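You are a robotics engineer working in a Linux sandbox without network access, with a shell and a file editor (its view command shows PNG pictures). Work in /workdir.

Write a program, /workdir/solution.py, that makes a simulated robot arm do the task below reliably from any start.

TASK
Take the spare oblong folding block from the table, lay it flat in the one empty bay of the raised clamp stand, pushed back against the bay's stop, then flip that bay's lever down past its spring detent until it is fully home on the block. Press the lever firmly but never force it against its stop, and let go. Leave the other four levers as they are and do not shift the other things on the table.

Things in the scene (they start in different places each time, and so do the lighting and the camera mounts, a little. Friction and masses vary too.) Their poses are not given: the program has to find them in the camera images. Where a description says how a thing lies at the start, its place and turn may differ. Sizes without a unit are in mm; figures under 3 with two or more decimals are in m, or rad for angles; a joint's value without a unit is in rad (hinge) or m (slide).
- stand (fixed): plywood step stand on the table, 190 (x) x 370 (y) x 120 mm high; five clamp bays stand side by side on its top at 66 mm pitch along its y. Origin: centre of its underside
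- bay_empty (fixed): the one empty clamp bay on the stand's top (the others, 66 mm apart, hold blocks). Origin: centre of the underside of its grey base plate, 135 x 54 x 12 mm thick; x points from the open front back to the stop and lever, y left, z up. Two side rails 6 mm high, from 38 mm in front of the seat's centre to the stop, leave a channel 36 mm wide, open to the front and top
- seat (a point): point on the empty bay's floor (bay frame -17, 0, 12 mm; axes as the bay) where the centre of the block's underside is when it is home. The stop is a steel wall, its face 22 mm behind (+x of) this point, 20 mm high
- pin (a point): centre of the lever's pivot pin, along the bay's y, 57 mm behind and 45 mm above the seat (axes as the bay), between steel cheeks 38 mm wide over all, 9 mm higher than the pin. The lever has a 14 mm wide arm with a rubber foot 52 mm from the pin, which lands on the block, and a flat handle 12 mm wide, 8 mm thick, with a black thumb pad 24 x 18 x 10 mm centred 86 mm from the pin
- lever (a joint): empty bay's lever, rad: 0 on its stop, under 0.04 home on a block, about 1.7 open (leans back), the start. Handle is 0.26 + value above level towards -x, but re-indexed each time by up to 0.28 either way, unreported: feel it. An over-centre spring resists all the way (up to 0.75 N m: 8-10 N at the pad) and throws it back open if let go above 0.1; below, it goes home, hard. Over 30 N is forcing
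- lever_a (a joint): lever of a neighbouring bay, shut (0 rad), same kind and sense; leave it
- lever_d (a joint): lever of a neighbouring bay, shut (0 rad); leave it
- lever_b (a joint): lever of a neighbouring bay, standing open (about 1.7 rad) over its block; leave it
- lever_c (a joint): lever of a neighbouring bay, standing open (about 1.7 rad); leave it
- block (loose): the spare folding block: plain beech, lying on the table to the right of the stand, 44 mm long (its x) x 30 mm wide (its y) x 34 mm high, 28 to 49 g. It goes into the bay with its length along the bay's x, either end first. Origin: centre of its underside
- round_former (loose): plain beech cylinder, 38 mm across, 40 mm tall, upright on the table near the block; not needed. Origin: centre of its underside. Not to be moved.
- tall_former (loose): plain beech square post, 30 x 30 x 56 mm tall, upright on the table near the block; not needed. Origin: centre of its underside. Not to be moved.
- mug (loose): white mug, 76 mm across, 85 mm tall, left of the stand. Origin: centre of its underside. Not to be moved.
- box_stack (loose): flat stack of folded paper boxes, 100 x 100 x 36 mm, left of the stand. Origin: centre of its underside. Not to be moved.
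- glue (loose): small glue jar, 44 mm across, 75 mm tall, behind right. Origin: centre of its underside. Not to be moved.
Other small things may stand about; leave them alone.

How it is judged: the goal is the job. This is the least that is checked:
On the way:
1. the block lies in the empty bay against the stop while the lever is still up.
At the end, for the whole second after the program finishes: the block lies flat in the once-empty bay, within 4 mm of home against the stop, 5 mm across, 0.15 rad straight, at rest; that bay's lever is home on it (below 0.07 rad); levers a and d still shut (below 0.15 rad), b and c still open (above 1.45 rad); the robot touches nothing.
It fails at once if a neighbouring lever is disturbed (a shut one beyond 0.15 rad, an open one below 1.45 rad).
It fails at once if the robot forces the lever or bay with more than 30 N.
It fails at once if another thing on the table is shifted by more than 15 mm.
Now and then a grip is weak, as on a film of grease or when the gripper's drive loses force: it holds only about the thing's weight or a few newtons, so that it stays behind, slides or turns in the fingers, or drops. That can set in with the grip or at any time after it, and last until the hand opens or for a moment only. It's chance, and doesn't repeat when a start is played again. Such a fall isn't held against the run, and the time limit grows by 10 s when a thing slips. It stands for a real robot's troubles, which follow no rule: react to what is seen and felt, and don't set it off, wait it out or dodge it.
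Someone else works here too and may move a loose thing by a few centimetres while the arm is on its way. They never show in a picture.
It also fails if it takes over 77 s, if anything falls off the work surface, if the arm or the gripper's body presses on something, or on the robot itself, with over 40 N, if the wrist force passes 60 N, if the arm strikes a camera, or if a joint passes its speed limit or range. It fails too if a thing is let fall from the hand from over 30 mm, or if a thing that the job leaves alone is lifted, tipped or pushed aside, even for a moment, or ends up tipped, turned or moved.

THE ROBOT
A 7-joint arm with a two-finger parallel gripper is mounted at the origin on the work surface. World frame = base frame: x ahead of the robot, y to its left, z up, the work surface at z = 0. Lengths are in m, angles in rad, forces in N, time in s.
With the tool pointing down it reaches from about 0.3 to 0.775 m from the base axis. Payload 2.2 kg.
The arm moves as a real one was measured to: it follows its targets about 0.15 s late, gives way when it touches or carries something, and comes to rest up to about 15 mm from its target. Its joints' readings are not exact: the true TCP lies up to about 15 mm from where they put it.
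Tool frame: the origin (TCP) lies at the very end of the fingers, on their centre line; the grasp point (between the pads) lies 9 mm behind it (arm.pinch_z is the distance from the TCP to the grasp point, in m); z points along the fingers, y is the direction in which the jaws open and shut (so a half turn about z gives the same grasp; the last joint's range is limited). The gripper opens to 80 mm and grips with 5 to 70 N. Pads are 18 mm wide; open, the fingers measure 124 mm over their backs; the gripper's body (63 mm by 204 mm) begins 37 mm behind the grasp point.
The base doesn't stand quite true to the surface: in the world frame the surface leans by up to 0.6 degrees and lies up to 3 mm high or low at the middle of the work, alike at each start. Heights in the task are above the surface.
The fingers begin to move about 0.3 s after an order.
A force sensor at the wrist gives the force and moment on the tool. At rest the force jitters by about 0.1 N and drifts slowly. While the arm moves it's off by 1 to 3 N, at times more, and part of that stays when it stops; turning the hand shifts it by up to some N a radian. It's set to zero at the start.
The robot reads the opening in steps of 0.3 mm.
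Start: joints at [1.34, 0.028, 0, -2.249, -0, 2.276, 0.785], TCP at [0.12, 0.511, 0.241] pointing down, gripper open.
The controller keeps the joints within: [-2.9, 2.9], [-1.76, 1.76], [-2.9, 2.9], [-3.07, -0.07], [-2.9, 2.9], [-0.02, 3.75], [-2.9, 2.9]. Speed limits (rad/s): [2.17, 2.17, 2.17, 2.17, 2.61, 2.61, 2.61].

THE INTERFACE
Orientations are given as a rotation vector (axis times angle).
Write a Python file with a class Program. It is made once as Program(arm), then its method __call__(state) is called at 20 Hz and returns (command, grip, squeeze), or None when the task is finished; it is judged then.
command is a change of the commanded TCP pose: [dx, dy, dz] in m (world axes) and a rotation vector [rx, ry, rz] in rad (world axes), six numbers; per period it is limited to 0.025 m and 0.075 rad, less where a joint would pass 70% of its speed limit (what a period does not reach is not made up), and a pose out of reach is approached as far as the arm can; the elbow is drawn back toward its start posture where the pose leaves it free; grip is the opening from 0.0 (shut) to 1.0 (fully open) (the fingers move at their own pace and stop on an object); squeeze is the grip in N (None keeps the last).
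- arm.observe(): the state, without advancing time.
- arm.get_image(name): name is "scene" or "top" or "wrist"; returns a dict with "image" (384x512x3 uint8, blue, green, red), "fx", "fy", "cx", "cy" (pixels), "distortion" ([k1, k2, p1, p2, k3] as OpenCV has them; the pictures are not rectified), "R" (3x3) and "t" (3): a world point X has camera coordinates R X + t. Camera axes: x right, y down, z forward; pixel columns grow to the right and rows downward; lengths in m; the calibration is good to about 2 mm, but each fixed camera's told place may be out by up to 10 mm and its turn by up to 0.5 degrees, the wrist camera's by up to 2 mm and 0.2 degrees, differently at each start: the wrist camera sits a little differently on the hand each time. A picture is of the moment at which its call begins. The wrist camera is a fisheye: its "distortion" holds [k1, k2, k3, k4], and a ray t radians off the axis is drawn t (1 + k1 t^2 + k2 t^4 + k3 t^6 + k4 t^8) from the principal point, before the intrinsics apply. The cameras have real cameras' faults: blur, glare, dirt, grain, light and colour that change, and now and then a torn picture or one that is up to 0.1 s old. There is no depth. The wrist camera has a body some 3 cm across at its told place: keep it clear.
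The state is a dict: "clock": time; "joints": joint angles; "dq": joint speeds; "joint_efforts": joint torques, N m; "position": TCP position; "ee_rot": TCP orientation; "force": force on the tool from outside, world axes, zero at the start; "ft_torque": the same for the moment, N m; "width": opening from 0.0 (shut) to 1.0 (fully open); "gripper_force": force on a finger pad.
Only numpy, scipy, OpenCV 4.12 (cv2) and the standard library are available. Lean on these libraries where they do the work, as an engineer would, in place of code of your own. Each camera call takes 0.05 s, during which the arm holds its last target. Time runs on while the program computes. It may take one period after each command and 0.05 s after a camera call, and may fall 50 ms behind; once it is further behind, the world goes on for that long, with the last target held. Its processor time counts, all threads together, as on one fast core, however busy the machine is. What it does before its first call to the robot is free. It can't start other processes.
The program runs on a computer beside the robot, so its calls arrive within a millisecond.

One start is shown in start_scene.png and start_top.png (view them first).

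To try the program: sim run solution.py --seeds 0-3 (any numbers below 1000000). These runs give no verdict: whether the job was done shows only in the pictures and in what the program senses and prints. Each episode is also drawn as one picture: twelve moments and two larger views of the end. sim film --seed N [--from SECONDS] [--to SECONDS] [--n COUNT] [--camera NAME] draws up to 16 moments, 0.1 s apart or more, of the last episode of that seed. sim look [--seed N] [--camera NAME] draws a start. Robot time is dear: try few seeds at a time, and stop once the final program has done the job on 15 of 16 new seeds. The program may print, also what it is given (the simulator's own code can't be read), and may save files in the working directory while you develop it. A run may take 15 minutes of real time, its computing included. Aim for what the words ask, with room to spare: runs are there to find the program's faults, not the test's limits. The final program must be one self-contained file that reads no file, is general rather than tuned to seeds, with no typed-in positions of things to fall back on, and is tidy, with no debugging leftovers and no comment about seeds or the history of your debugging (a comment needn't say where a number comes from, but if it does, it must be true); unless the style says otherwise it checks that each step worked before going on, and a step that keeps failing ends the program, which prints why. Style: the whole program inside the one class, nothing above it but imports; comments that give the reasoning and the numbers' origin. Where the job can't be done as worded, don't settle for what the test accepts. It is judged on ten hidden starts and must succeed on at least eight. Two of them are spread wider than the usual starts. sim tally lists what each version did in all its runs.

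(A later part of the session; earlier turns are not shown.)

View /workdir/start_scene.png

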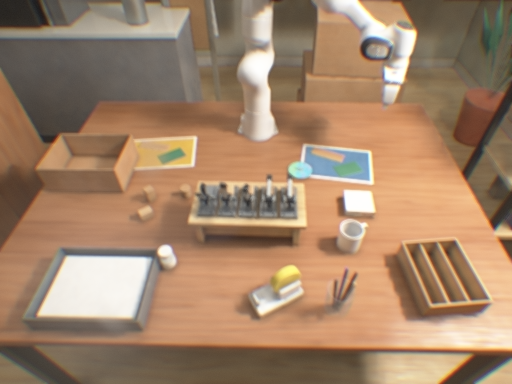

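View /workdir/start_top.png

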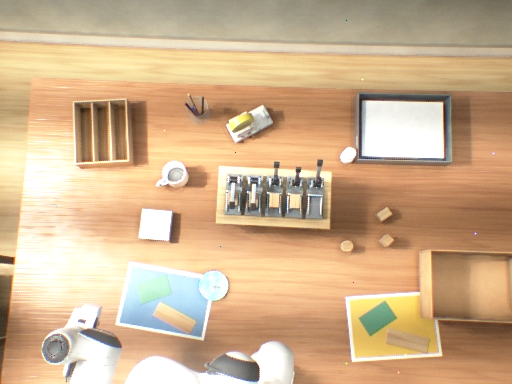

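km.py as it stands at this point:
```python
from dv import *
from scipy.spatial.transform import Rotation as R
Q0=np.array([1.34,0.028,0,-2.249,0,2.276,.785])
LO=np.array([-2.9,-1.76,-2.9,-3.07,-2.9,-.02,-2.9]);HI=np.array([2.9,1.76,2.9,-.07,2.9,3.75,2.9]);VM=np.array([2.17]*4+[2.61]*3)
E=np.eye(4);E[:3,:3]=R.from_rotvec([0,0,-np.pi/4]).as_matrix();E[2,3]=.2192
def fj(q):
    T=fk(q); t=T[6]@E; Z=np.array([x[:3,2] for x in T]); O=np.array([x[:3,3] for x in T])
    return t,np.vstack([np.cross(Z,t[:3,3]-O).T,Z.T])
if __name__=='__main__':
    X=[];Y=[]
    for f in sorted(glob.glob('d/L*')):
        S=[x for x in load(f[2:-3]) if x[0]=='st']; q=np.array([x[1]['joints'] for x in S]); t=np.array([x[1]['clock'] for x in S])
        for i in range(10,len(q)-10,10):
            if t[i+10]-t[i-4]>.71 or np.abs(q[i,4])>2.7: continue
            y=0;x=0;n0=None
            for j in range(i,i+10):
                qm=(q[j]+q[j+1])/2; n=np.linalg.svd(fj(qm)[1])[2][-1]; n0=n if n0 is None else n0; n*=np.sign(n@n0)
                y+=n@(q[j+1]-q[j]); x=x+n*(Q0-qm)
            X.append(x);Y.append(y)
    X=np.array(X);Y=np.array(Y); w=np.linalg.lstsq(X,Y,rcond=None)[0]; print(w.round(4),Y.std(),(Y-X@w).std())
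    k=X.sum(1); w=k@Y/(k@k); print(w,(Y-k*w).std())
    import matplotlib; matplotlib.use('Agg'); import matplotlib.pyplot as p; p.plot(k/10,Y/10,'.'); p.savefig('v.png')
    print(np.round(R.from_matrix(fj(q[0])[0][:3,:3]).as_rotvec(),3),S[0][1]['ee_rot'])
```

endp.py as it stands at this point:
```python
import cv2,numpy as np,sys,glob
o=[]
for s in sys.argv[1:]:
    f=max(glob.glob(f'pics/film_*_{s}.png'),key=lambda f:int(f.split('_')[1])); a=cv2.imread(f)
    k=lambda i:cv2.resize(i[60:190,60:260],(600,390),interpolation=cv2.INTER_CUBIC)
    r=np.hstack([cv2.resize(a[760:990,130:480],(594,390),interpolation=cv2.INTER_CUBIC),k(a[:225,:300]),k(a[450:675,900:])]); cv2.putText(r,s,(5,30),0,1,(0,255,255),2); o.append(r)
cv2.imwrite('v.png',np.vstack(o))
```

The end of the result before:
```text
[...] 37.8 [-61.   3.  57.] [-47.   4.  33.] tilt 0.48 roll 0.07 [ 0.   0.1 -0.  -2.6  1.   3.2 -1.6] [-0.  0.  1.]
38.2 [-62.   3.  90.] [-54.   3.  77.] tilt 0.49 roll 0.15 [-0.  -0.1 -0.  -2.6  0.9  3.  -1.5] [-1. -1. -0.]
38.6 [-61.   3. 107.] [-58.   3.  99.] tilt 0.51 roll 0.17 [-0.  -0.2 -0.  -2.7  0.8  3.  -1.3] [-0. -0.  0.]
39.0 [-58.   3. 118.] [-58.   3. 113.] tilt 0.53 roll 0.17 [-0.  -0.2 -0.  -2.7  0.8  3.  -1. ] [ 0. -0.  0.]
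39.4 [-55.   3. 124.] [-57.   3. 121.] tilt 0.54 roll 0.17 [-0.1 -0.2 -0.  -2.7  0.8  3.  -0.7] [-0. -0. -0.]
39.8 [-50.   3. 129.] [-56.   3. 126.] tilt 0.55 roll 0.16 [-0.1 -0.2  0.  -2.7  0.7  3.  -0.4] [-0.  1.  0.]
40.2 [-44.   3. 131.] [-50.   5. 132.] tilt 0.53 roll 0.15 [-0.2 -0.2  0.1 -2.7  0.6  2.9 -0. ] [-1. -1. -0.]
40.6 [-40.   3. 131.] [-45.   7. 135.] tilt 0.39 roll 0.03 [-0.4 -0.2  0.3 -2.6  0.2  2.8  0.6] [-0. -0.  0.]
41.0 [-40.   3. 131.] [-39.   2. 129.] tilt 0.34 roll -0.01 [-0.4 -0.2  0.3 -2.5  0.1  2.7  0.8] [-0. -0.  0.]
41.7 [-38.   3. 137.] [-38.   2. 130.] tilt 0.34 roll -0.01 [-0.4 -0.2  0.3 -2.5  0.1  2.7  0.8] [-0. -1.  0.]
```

```bash
cd /workdir && python - <<'EOF'
from km import *
for f in sorted(glob.glob('d/L*')):
    L=load(f[2:-3]); S=[x for x in L if x[0]=='st' and abs(x[2][5])>1.5]; B=[x[1] for x in L if x[0]=='bay']; P=mk()
    if not B or not S: continue
    B=B[-1]; x=max(S,key=lambda x:np.linalg.norm(x[1]['force'])); st=x[1]; z=R.from_rotvec(st['ee_rot']).as_matrix()[:,2]@B[:3,:3]
    print(f,(P.local(B,st['position'])*1e3).round(),'tilt %.2f'%(np.arctan2(z[0],-z[2])),(st['force']@B[:3,:3]).round(),'%.1f'%st['gripper_force'])
EOF
```

```text
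d/L440_-85.pk [-33.   3.  11.] tilt 0.52 [-13.  -1.   9.] 6.4
d/L452_-28.pk [-30.   2.  19.] tilt 0.47 [-10.   3.   7.] 4.8
d/L461_128.pk [-32.   1.   9.] tilt 0.55 [-7. -1.  2.] 3.5
d/L476_182.pk [-32.  -0.  13.] tilt 0.55 [-7. -1.  3.] 3.2
d/L485_-34.pk [-35.   1.   7.] tilt 0.48 [-10.  -2.  10.] 4.9
d/L491_14.pk [-31.   3.  11.] tilt 0.51 [-9. -0.  8.] 4.5
d/L530_-10.pk [-31.   3.  10.] tilt 0.56 [-8. -1.  6.] 3.6
d/L530_140.pk [-31.  -3.  19.] tilt 0.56 [-13.   4.  11.] 6.2
d/L551_182.pk [-37.   3.  11.] tilt 0.55 [-8. -1.  3.] 4.0
d/L557_203.pk [-30.   3.  17.] tilt 0.56 [-8. -1.  8.] 4.2
d/L560_68.pk [-32.   4.  15.] tilt 0.48 [-12.  -1.  10.] 6.1
d/L566_-7.pk [-34.   1.   4.] tilt 0.56 [-6. -2.  5.] 2.9
d/L566_-70.pk [-29.   4.  16.] tilt 0.57 [-12.   1.   8.] 5.7
d/L566_101.pk [-34.  -0.   9.] tilt 0.56 [-6. -1.  2.] 3.0
d/L581_41.pk [-29.   3.  16.] tilt 0.56 [-10.   1.   8.] 4.8
d/L611_8.pk [-33.   1.  11.] tilt 0.56 [-9. -3.  3.] 4.5
d/L620_137.pk [-32.   4.   9.] tilt 0.56 [-8.  0.  5.] 3.7
d/L623_59.pk [-31.   2.  13.] tilt 0.56 [-6.  0.  3.] 3.2
```

```bash
cd /workdir && awk 'length>120{print FNR": "length}' solution.py; md5sum solution.py; sim run solution.py --seeds 40-43 | grep -v drawn
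```

```text
e9d21aa332a7b13907599b97a5e5ee5a  solution.py
seed 40: ran (47.18 s, 1.73 s of it while the program computed)
  peaks (forces smoothed over 0.04 s; joint_speed as a share of its limit): {'wrist_N': 13.98, 'joint_speed': 0.5}
  printed:
    [  3.6 s] the empty bay is number 5 from the left
    [ 35.1 s] the block is home (-0.7 mm along, -1.7 mm across, +0.02 rad)
    [ 45.9 s] done: the block is home and the lever is shut on it
seed 41: ran (48.39 s, 1.74 s of it while the program computed)
  peaks (forces smoothed over 0.04 s; joint_speed as a share of its limit): {'wrist_N': 13.54, 'joint_speed': 0.62}; upsets: ['block was moved 15 mm at 6.6 s']
  printed:
    [  3.2 s] the empty bay is number 2 from the left
    [ 37.7 s] the block is home (-0.1 mm along, +2.1 mm across, -0.02 rad)
    [ 47.1 s] done: the block is home and the lever is shut on it
seed 42: ran (47.67 s, 1.72 s of it while the program computed)
  peaks (forces smoothed over 0.04 s; joint_speed as a share of its limit): {'wrist_N': 12.36, 'joint_speed': 0.53}
  printed:
    [  3.6 s] the empty bay is number 1 from the left
    [ 35.7 s] the block is home (-0.2 mm along, -0.6 mm across, -0.02 rad)
    [ 46.4 s] done: the block is home and the lever is shut on it
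seed 43: ran (59.68 s, 2.23 s of it while the program computed)
  peaks (forces smoothed over 0.04 s; joint_speed as a share of its limit): {'wrist_N': 11.34, 'joint_speed': 0.69}
  printed:
    [  3.7 s] the empty bay is number 4 from the left
    [ 13.3 s] drawing the block into the open
    [ 48.2 s] the block is home (-0.1 mm along, -1.2 mm across, -0.00 rad)
    [ 58.4 s] done: the block is home and the lever is shut on it
4 run
```

```bash
cd /workdir && python endp.py 40 41 42 43; sim run solution.py --seeds 44-47 | grep -v drawn
```

View /workdir/v.png

```text
seed 44: ran (59.04 s, 2.29 s of it while the program computed)
  peaks (forces smoothed over 0.04 s; joint_speed as a share of its limit): {'wrist_N': 13.5, 'joint_speed': 0.69}
  printed:
    [  3.4 s] the empty bay is number 5 from the left
    [ 17.3 s] putting the block down to take a better hold
    [ 48.5 s] the block is home (+0.1 mm along, +1.8 mm across, +0.01 rad)
    [ 57.7 s] done: the block is home and the lever is shut on it
seed 45: ran (51.4 s, 2.15 s of it while the program computed)
  peaks (forces smoothed over 0.04 s; joint_speed as a share of its limit): {'wrist_N': 12.26, 'joint_speed': 0.63}
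  printed:
    [  3.7 s] the empty bay is number 1 from the left
    [ 39.5 s] the block is home (-0.8 mm along, +3.6 mm across, +0.01 rad)
    [ 50.1 s] done: the block is home and the lever is shut on it
seed 46: ran (56.08 s, 1.93 s of it while the program computed)
  peaks (forces smoothed over 0.04 s; joint_speed as a share of its limit): {'wrist_N': 13.68, 'joint_speed': 0.68}
  printed:
    [  3.2 s] the empty bay is number 2 from the left
    [ 16.3 s] putting the block down to take a better hold
    [ 45.2 s] the block is home (-0.6 mm along, +2.7 mm across, -0.01 rad)
    [ 54.8 s] done: the block is home and the lever is shut on it
seed 47: ran (60.01 s, 2.51 s of it while the program computed)
  peaks (forces smoothed over 0.04 s; joint_speed as a share of its limit): {'wrist_N': 13.02, 'joint_speed': 0.61}
  printed:
    [  3.8 s] the empty bay is number 2 from the left
    [ 13.9 s] drawing the block into the open
    [ 48.0 s] the block is home (-0.6 mm along, +1.2 mm across, +0.01 rad)
    [ 58.7 s] done: the block is home and the lever is shut on it
4 run
```

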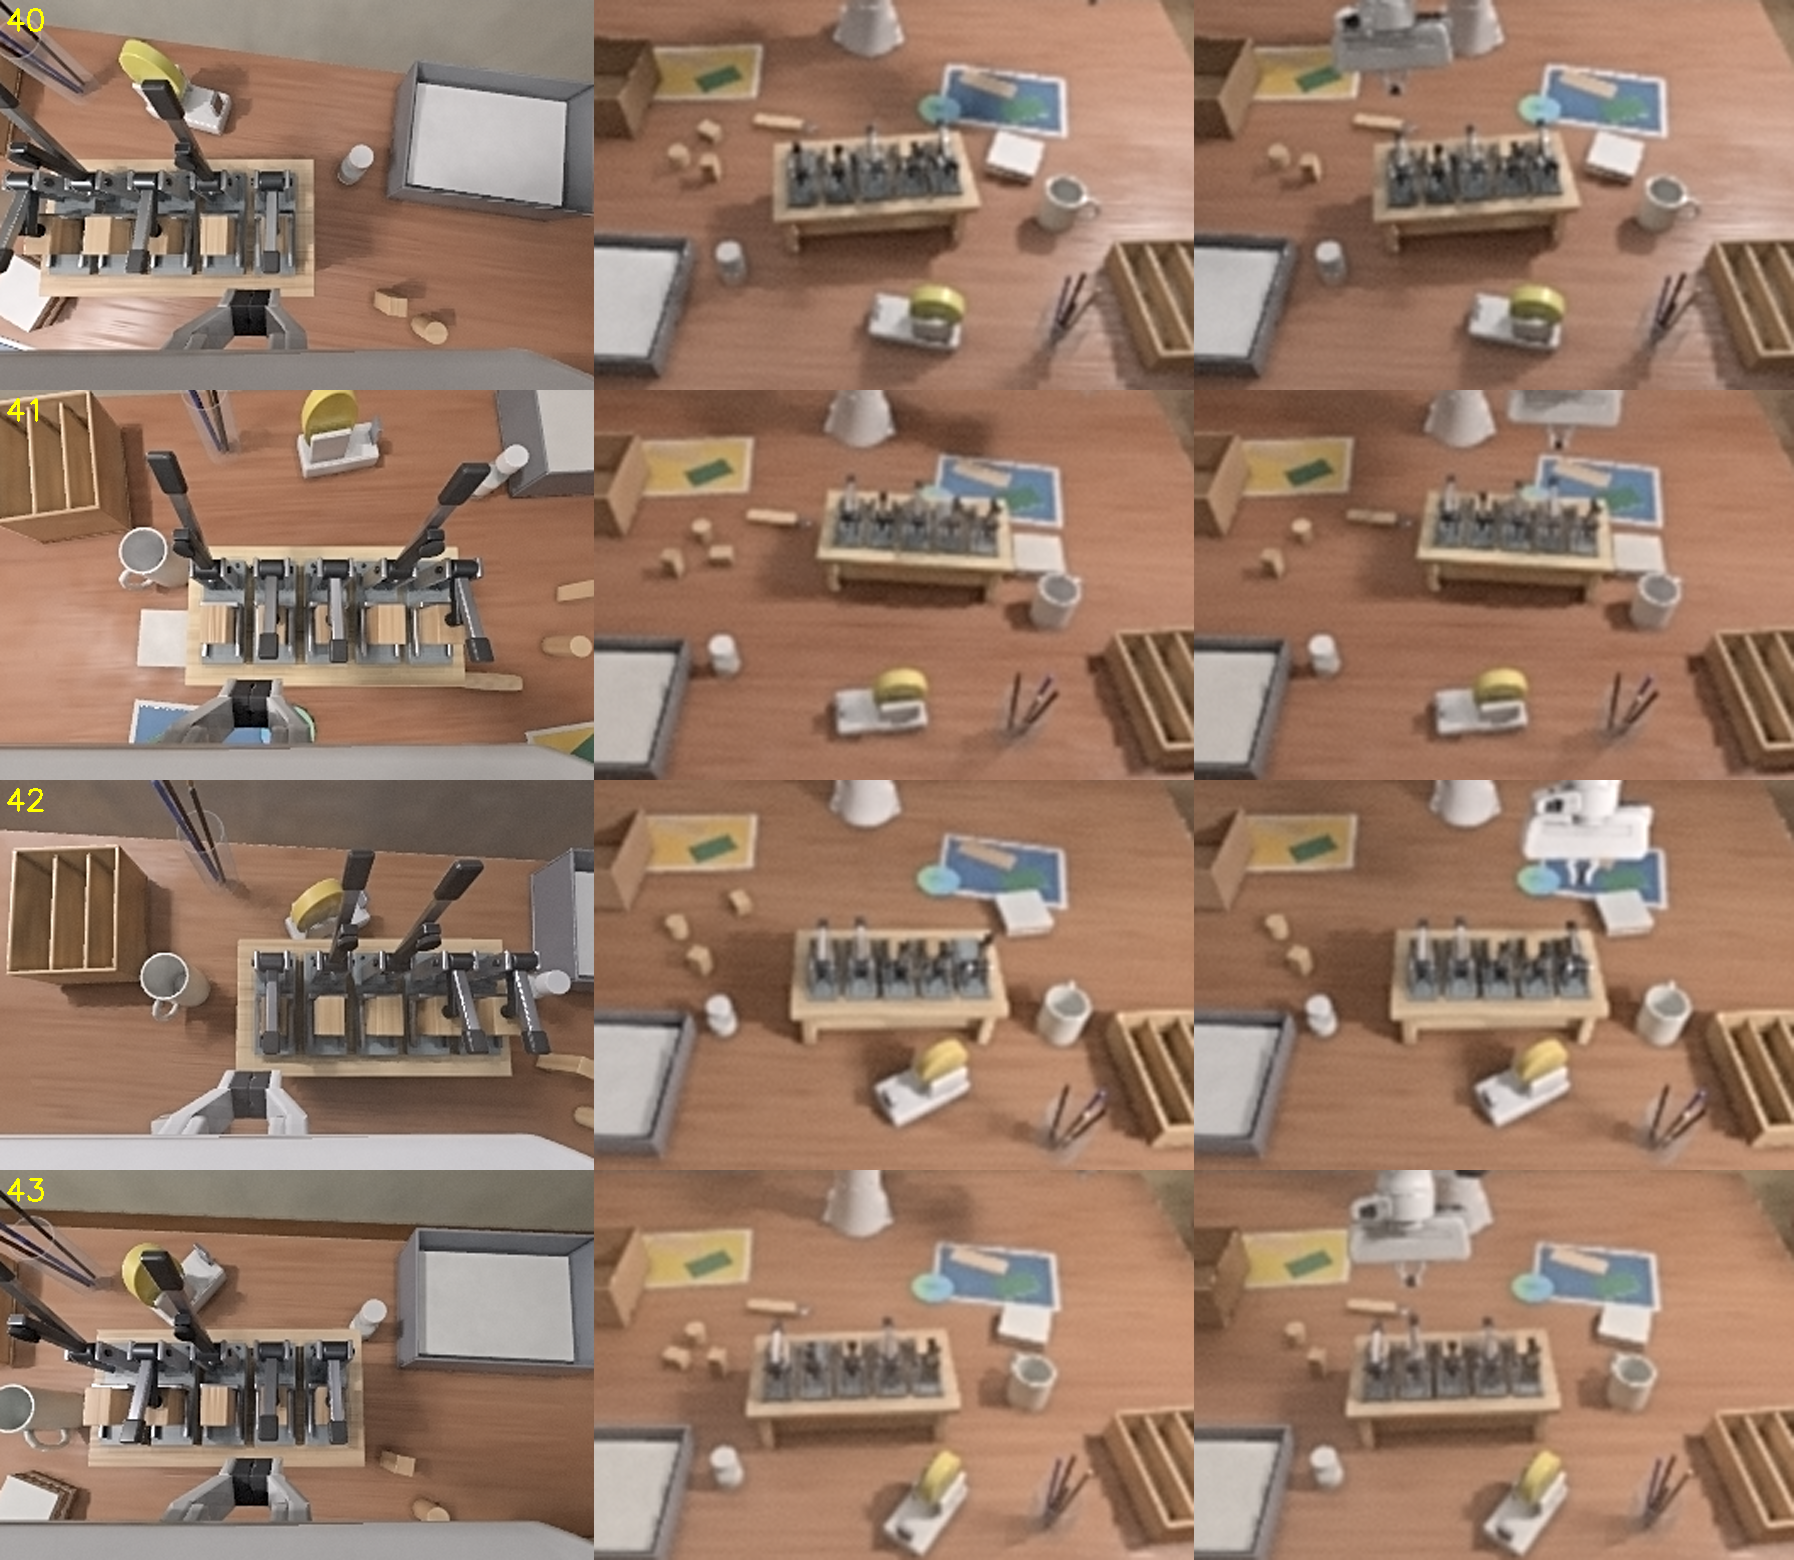

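```bash
cd /workdir && python endp.py 44 45 46 47; sim run solution.py --seeds 48-51 | grep -v drawn
```

View /workdir/v.png

```text
seed 48: ran (62.45 s, 2.0 s of it while the program computed)
  peaks (forces smoothed over 0.04 s; joint_speed as a share of its limit): {'wrist_N': 14.26, 'joint_speed': 0.69}; upsets: ['block was moved 16 mm at 9.4 s']
  printed:
    [  3.4 s] the empty bay is number 5 from the left
    [ 18.1 s] putting the block down to take a better hold
    [ 51.2 s] the block is home (+0.1 mm along, -2.3 mm across, +0.02 rad)
    [ 61.1 s] done: the block is home and the lever is shut on it
seed 49: ran (48.2 s, 1.8 s of it while the program computed)
  peaks (forces smoothed over 0.04 s; joint_speed as a share of its limit): {'wrist_N': 12.8, 'joint_speed': 0.7}; upsets: ['block was moved 26 mm at 10.3 s']
  printed:
    [  3.5 s] the empty bay is number 1 from the left
    [ 36.8 s] the block is home (-0.1 mm along, +3.0 mm across, +0.01 rad)
    [ 46.9 s] done: the block is home and the lever is shut on it
seed 50: ran (62.36 s, 2.16 s of it while the program computed)
  peaks (forces smoothed over 0.04 s; joint_speed as a share of its limit): {'wrist_N': 12.62, 'joint_speed': 0.67}
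  printed:
    [  3.3 s] the empty bay is number 1 from the left
    [ 16.8 s] putting the block down to take a better hold
    [ 52.4 s] the block is home (+0.0 mm along, +3.7 mm across, +0.00 rad)
    [ 61.1 s] done: the block is home and the lever is shut on it
seed 51: ran (59.14 s, 2.04 s of it while the program computed)
  peaks (forces smoothed over 0.04 s; joint_speed as a share of its limit): {'wrist_N': 11.81, 'joint_speed': 0.71}
  printed:
    [  3.8 s] the empty bay is number 3 from the left
    [ 17.0 s] putting the block down to take a better hold
    [ 48.7 s] the block is home (-0.6 mm along, -0.7 mm across, -0.00 rad)
    [ 57.8 s] done: the block is home and the lever is shut on it
4 run
```

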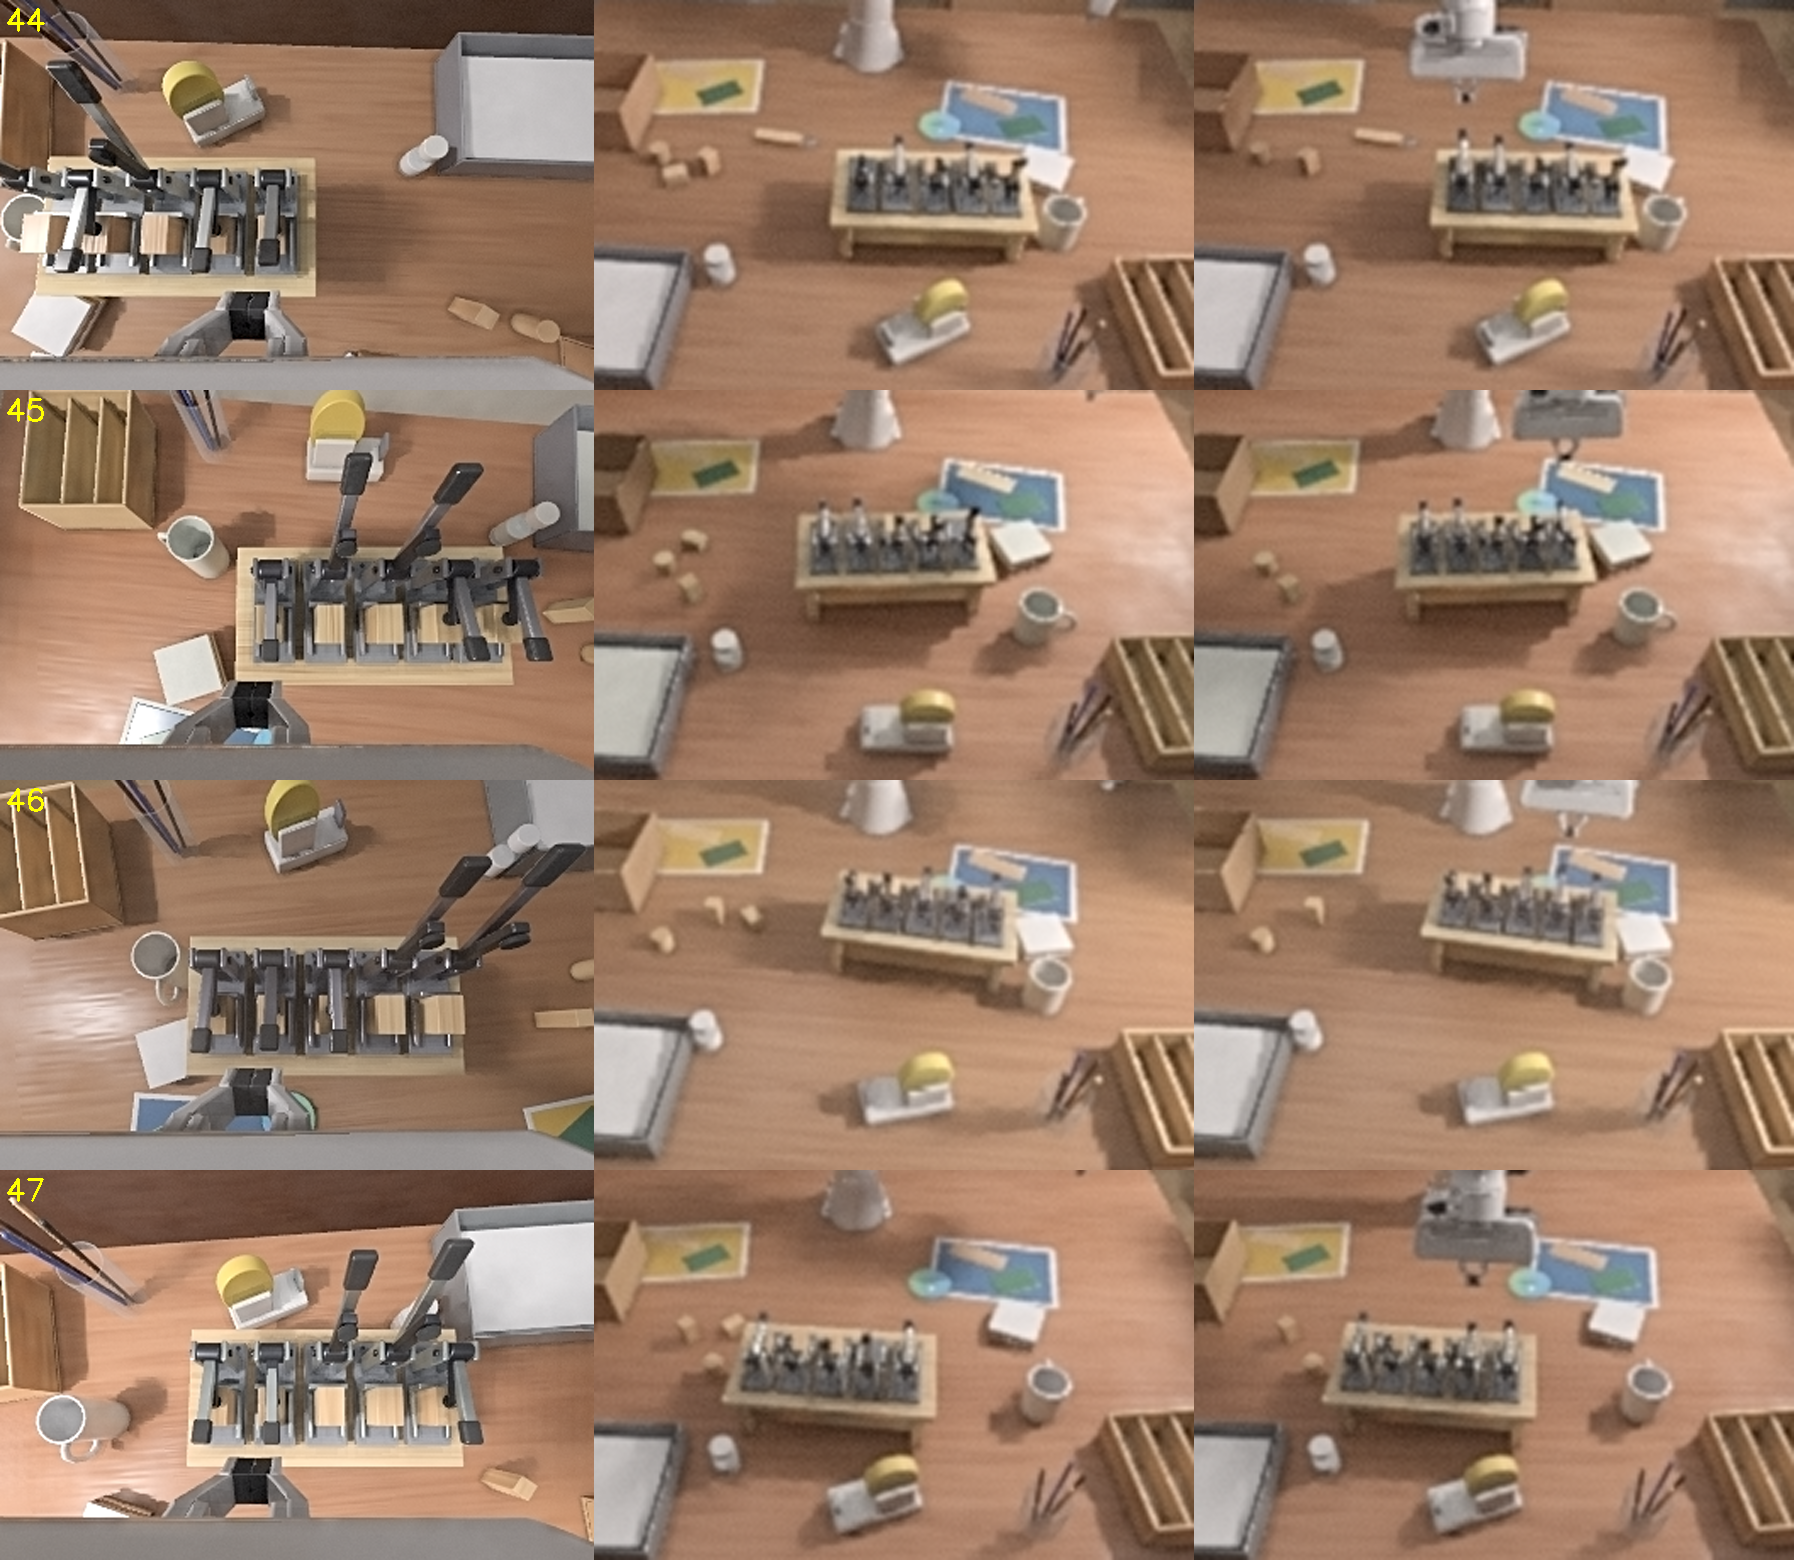

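```bash
cd /workdir && python endp.py 48 49 50 51; sim run solution.py --seeds 52-55 | grep -v drawn
```

View /workdir/v.png

```text
seed 52: ran (48.92 s, 1.72 s of it while the program computed)
  peaks (forces smoothed over 0.04 s; joint_speed as a share of its limit): {'wrist_N': 12.25, 'joint_speed': 0.7}
  printed:
    [  3.8 s] the empty bay is number 3 from the left
    [ 38.1 s] the block is home (-0.2 mm along, +1.4 mm across, -0.00 rad)
    [ 47.6 s] done: the block is home and the lever is shut on it
seed 53: ran (59.49 s, 2.24 s of it while the program computed)
  peaks (forces smoothed over 0.04 s; joint_speed as a share of its limit): {'wrist_N': 11.85, 'joint_speed': 0.72}
  printed:
    [  3.2 s] the empty bay is number 3 from the left
    [ 16.7 s] putting the block down to take a better hold
    [ 48.0 s] the block is home (+0.1 mm along, +2.5 mm across, +0.02 rad)
    [ 58.2 s] done: the block is home and the lever is shut on it
seed 54: ran (57.08 s, 2.33 s of it while the program computed)
  peaks (forces smoothed over 0.04 s; joint_speed as a share of its limit): {'wrist_N': 14.18, 'joint_speed': 0.69}; upsets: ['block was moved 30 mm at 9.3 s']
  printed:
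    [  3.6 s] the empty bay is number 4 from the left
    [ 17.0 s] putting the block down to take a better hold
    [ 46.6 s] the block is home (-0.4 mm along, +2.1 mm across, -0.01 rad)
    [ 55.8 s] done: the block is home and the lever is shut on it
seed 55: ran (63.11 s, 2.96 s of it while the program computed)
  peaks (forces smoothed over 0.04 s; joint_speed as a share of its limit): {'wrist_N': 15.0, 'joint_speed': 0.69}; upsets: ['block was moved 21 mm at 11.5 s']
  printed:
    [  3.6 s] the empty bay is number 5 from the left
    [ 18.9 s] putting the block down to take a better hold
    [ 51.9 s] the block is home (+0.9 mm along, -2.5 mm across, +0.01 rad)
    [ 61.8 s] done: the block is home and the lever is shut on it
4 run
```

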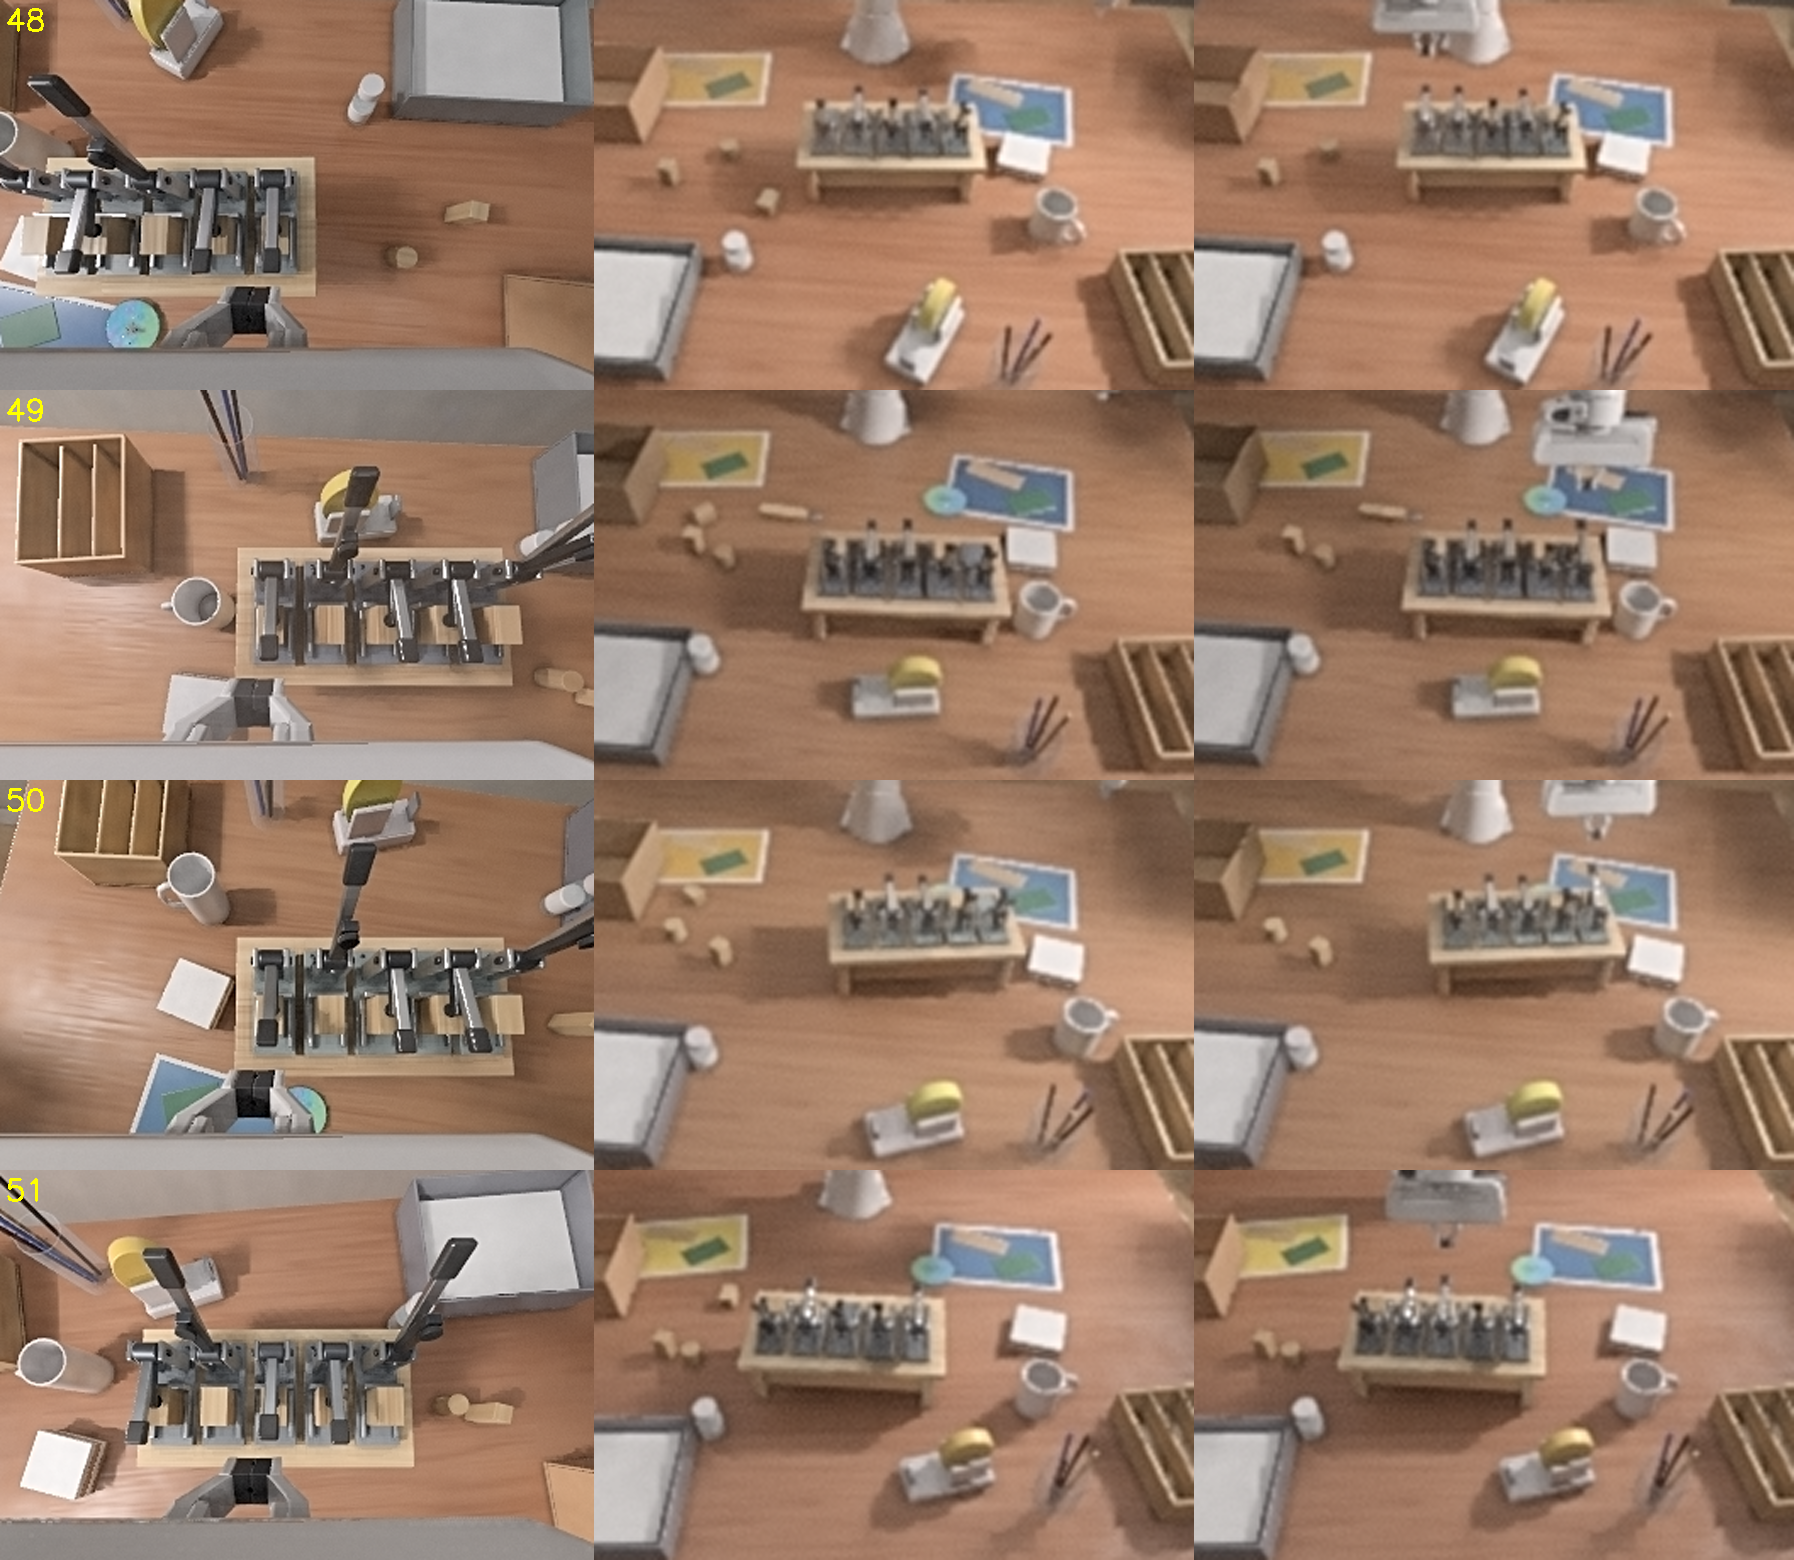

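```bash
cd /workdir && python endp.py 52 53 54 55; md5sum solution.py; sim tally | tail -40
```

View /workdir/v.png

```text
e9d21aa332a7b13907599b97a5e5ee5a  solution.py
versions 1-2: 11 runs
version 3, p1.py: 3 runs, on seeds 0-2; peak wrist force 1 N, highest fall 0 mm, largest shift of a thing to be left alone 0 mm
version 4, p2.py: 6 runs, on seeds 2-7; peak wrist force 2 N, highest fall 0 mm, largest shift of a thing to be left alone 0 mm
version 5, dev.py: 6 runs, on seeds 0-2; peak wrist force 27 N, highest fall 2 mm, largest shift of a thing to be left alone 0 mm
version 6, dev.py: 8 runs, on seeds 2-7; peak wrist force 16 N, highest fall 2 mm, largest shift of a thing to be left alone 0 mm
version 7, inj1.py: 2 runs, on seeds 6; peak wrist force 12 N, highest fall 150 mm, largest shift of a thing to be left alone 13 mm
version 8, inj2.py: 1 runs, on seeds 7; peak wrist force 11 N, highest fall 9 mm, largest shift of a thing to be left alone 0 mm
version 9, dev.py: 21 runs, on seeds 8-14,20-23,28; peak wrist force 15 N, highest fall 0 mm, largest shift of a thing to be left alone 0 mm
version 10, inj3.py: 1 runs, on seeds 10; peak wrist force 14 N, highest fall 0 mm, largest shift of a thing to be left alone 0 mm
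version 11, solution.py: 4 runs, on seeds 20-23; peak wrist force 45 N, highest fall 2 mm, largest shift of a thing to be left alone 0 mm
version 12, dev2.py: 4 runs, on seeds 20,22-23,28; peak wrist force 63 N, highest fall 0 mm, largest shift of a thing to be left alone 0 mm
version 13, solution.py: 8 runs, on seeds 24-31; peak wrist force 17 N, highest fall 0 mm, largest shift of a thing to be left alone 0 mm
version 14, solution.py as it stands: 16 runs, on seeds 40-55; peak wrist force 15 N, highest fall 0 mm, largest shift of a thing to be left alone 0 mm
```

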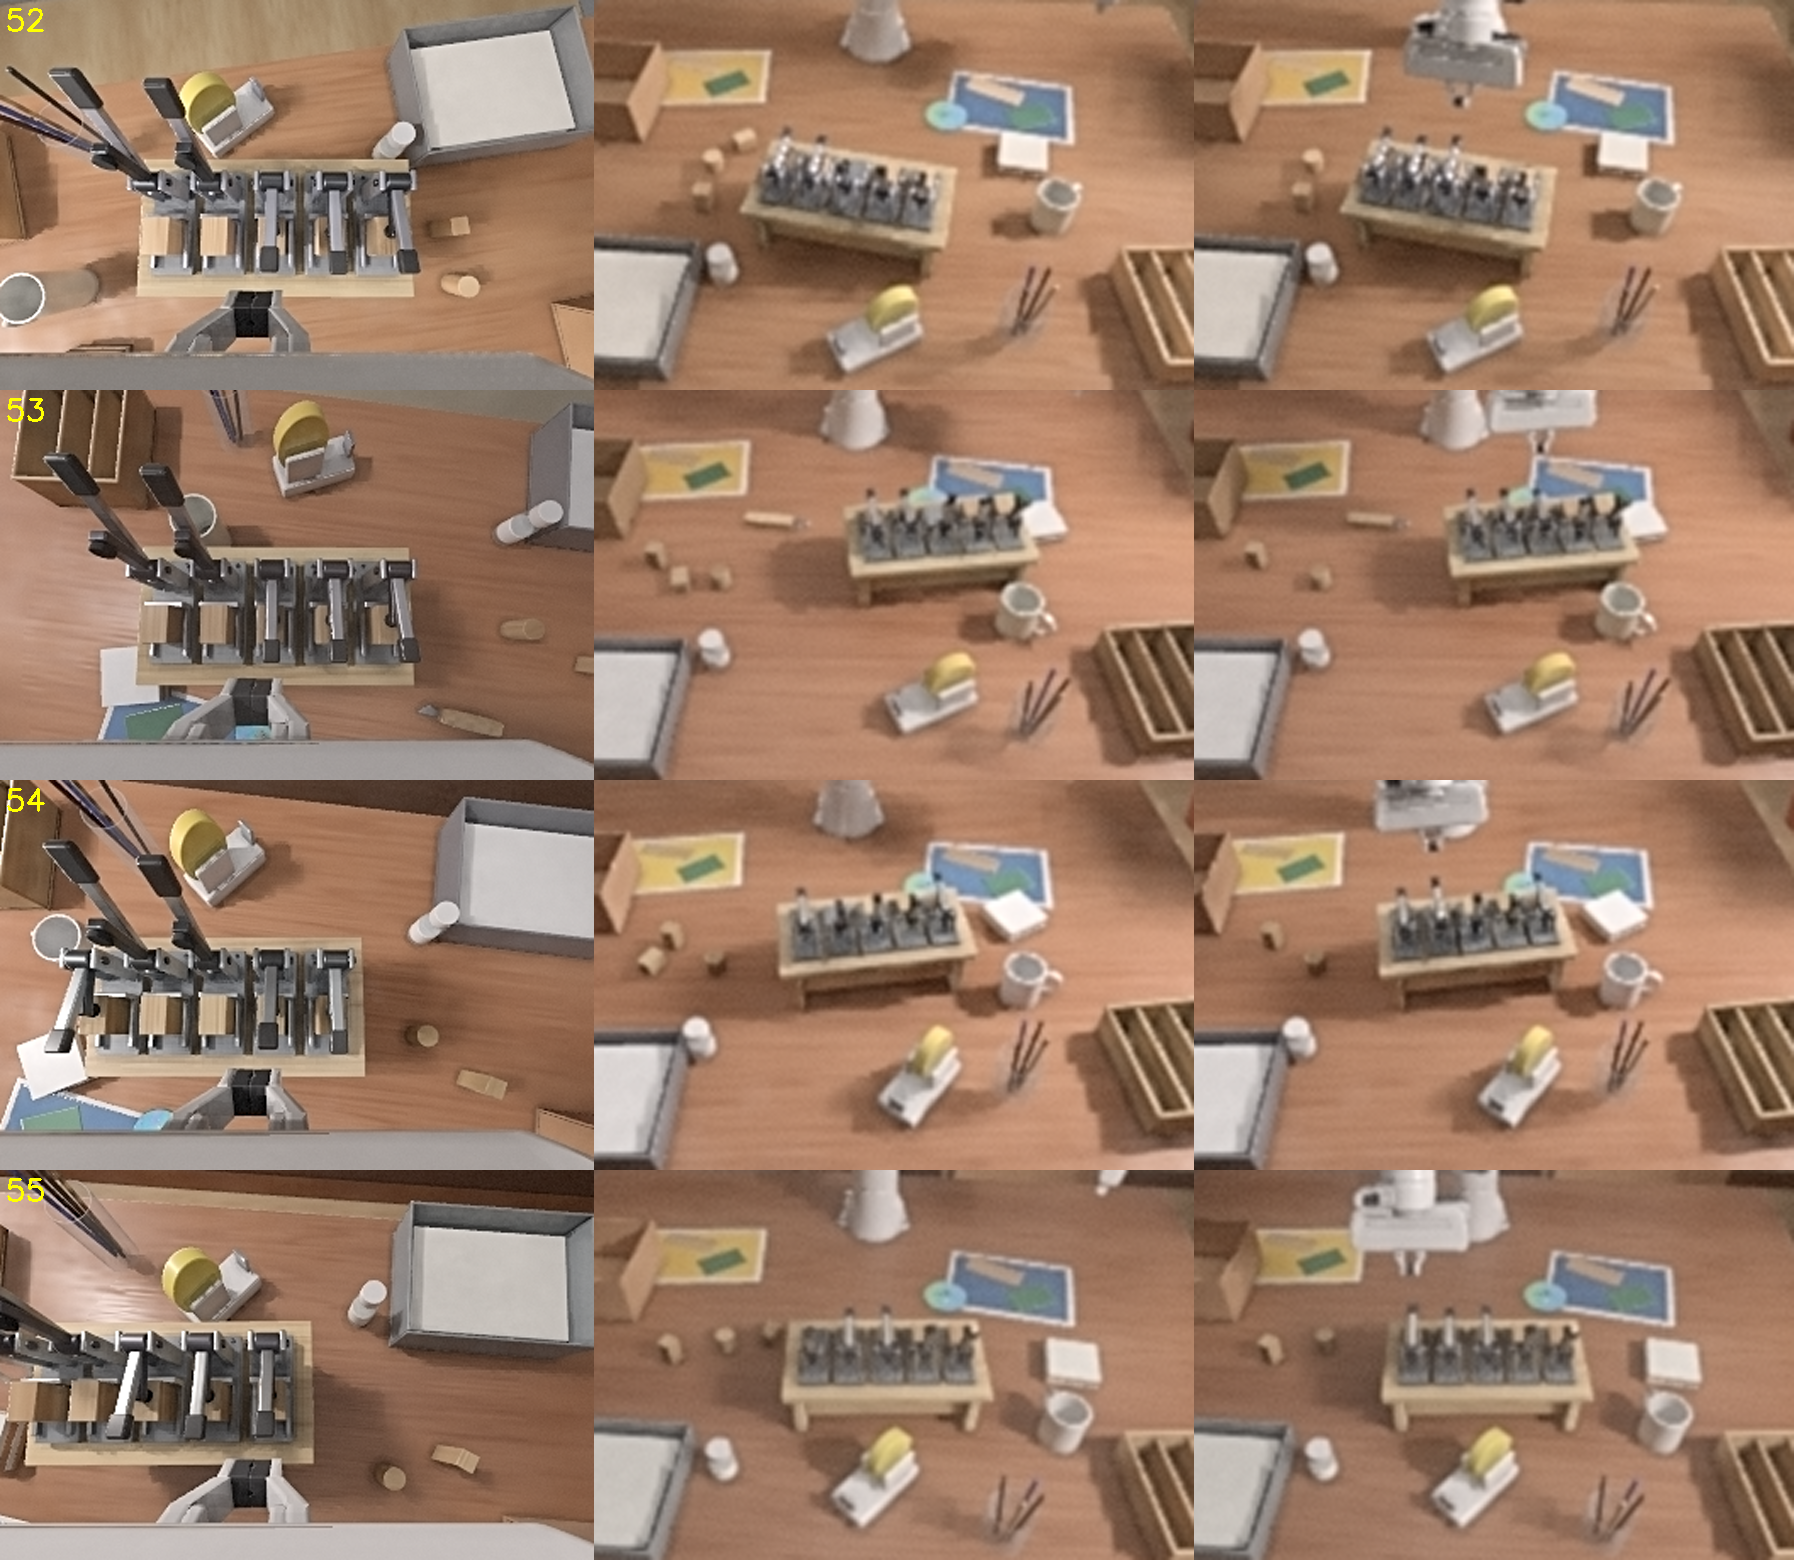

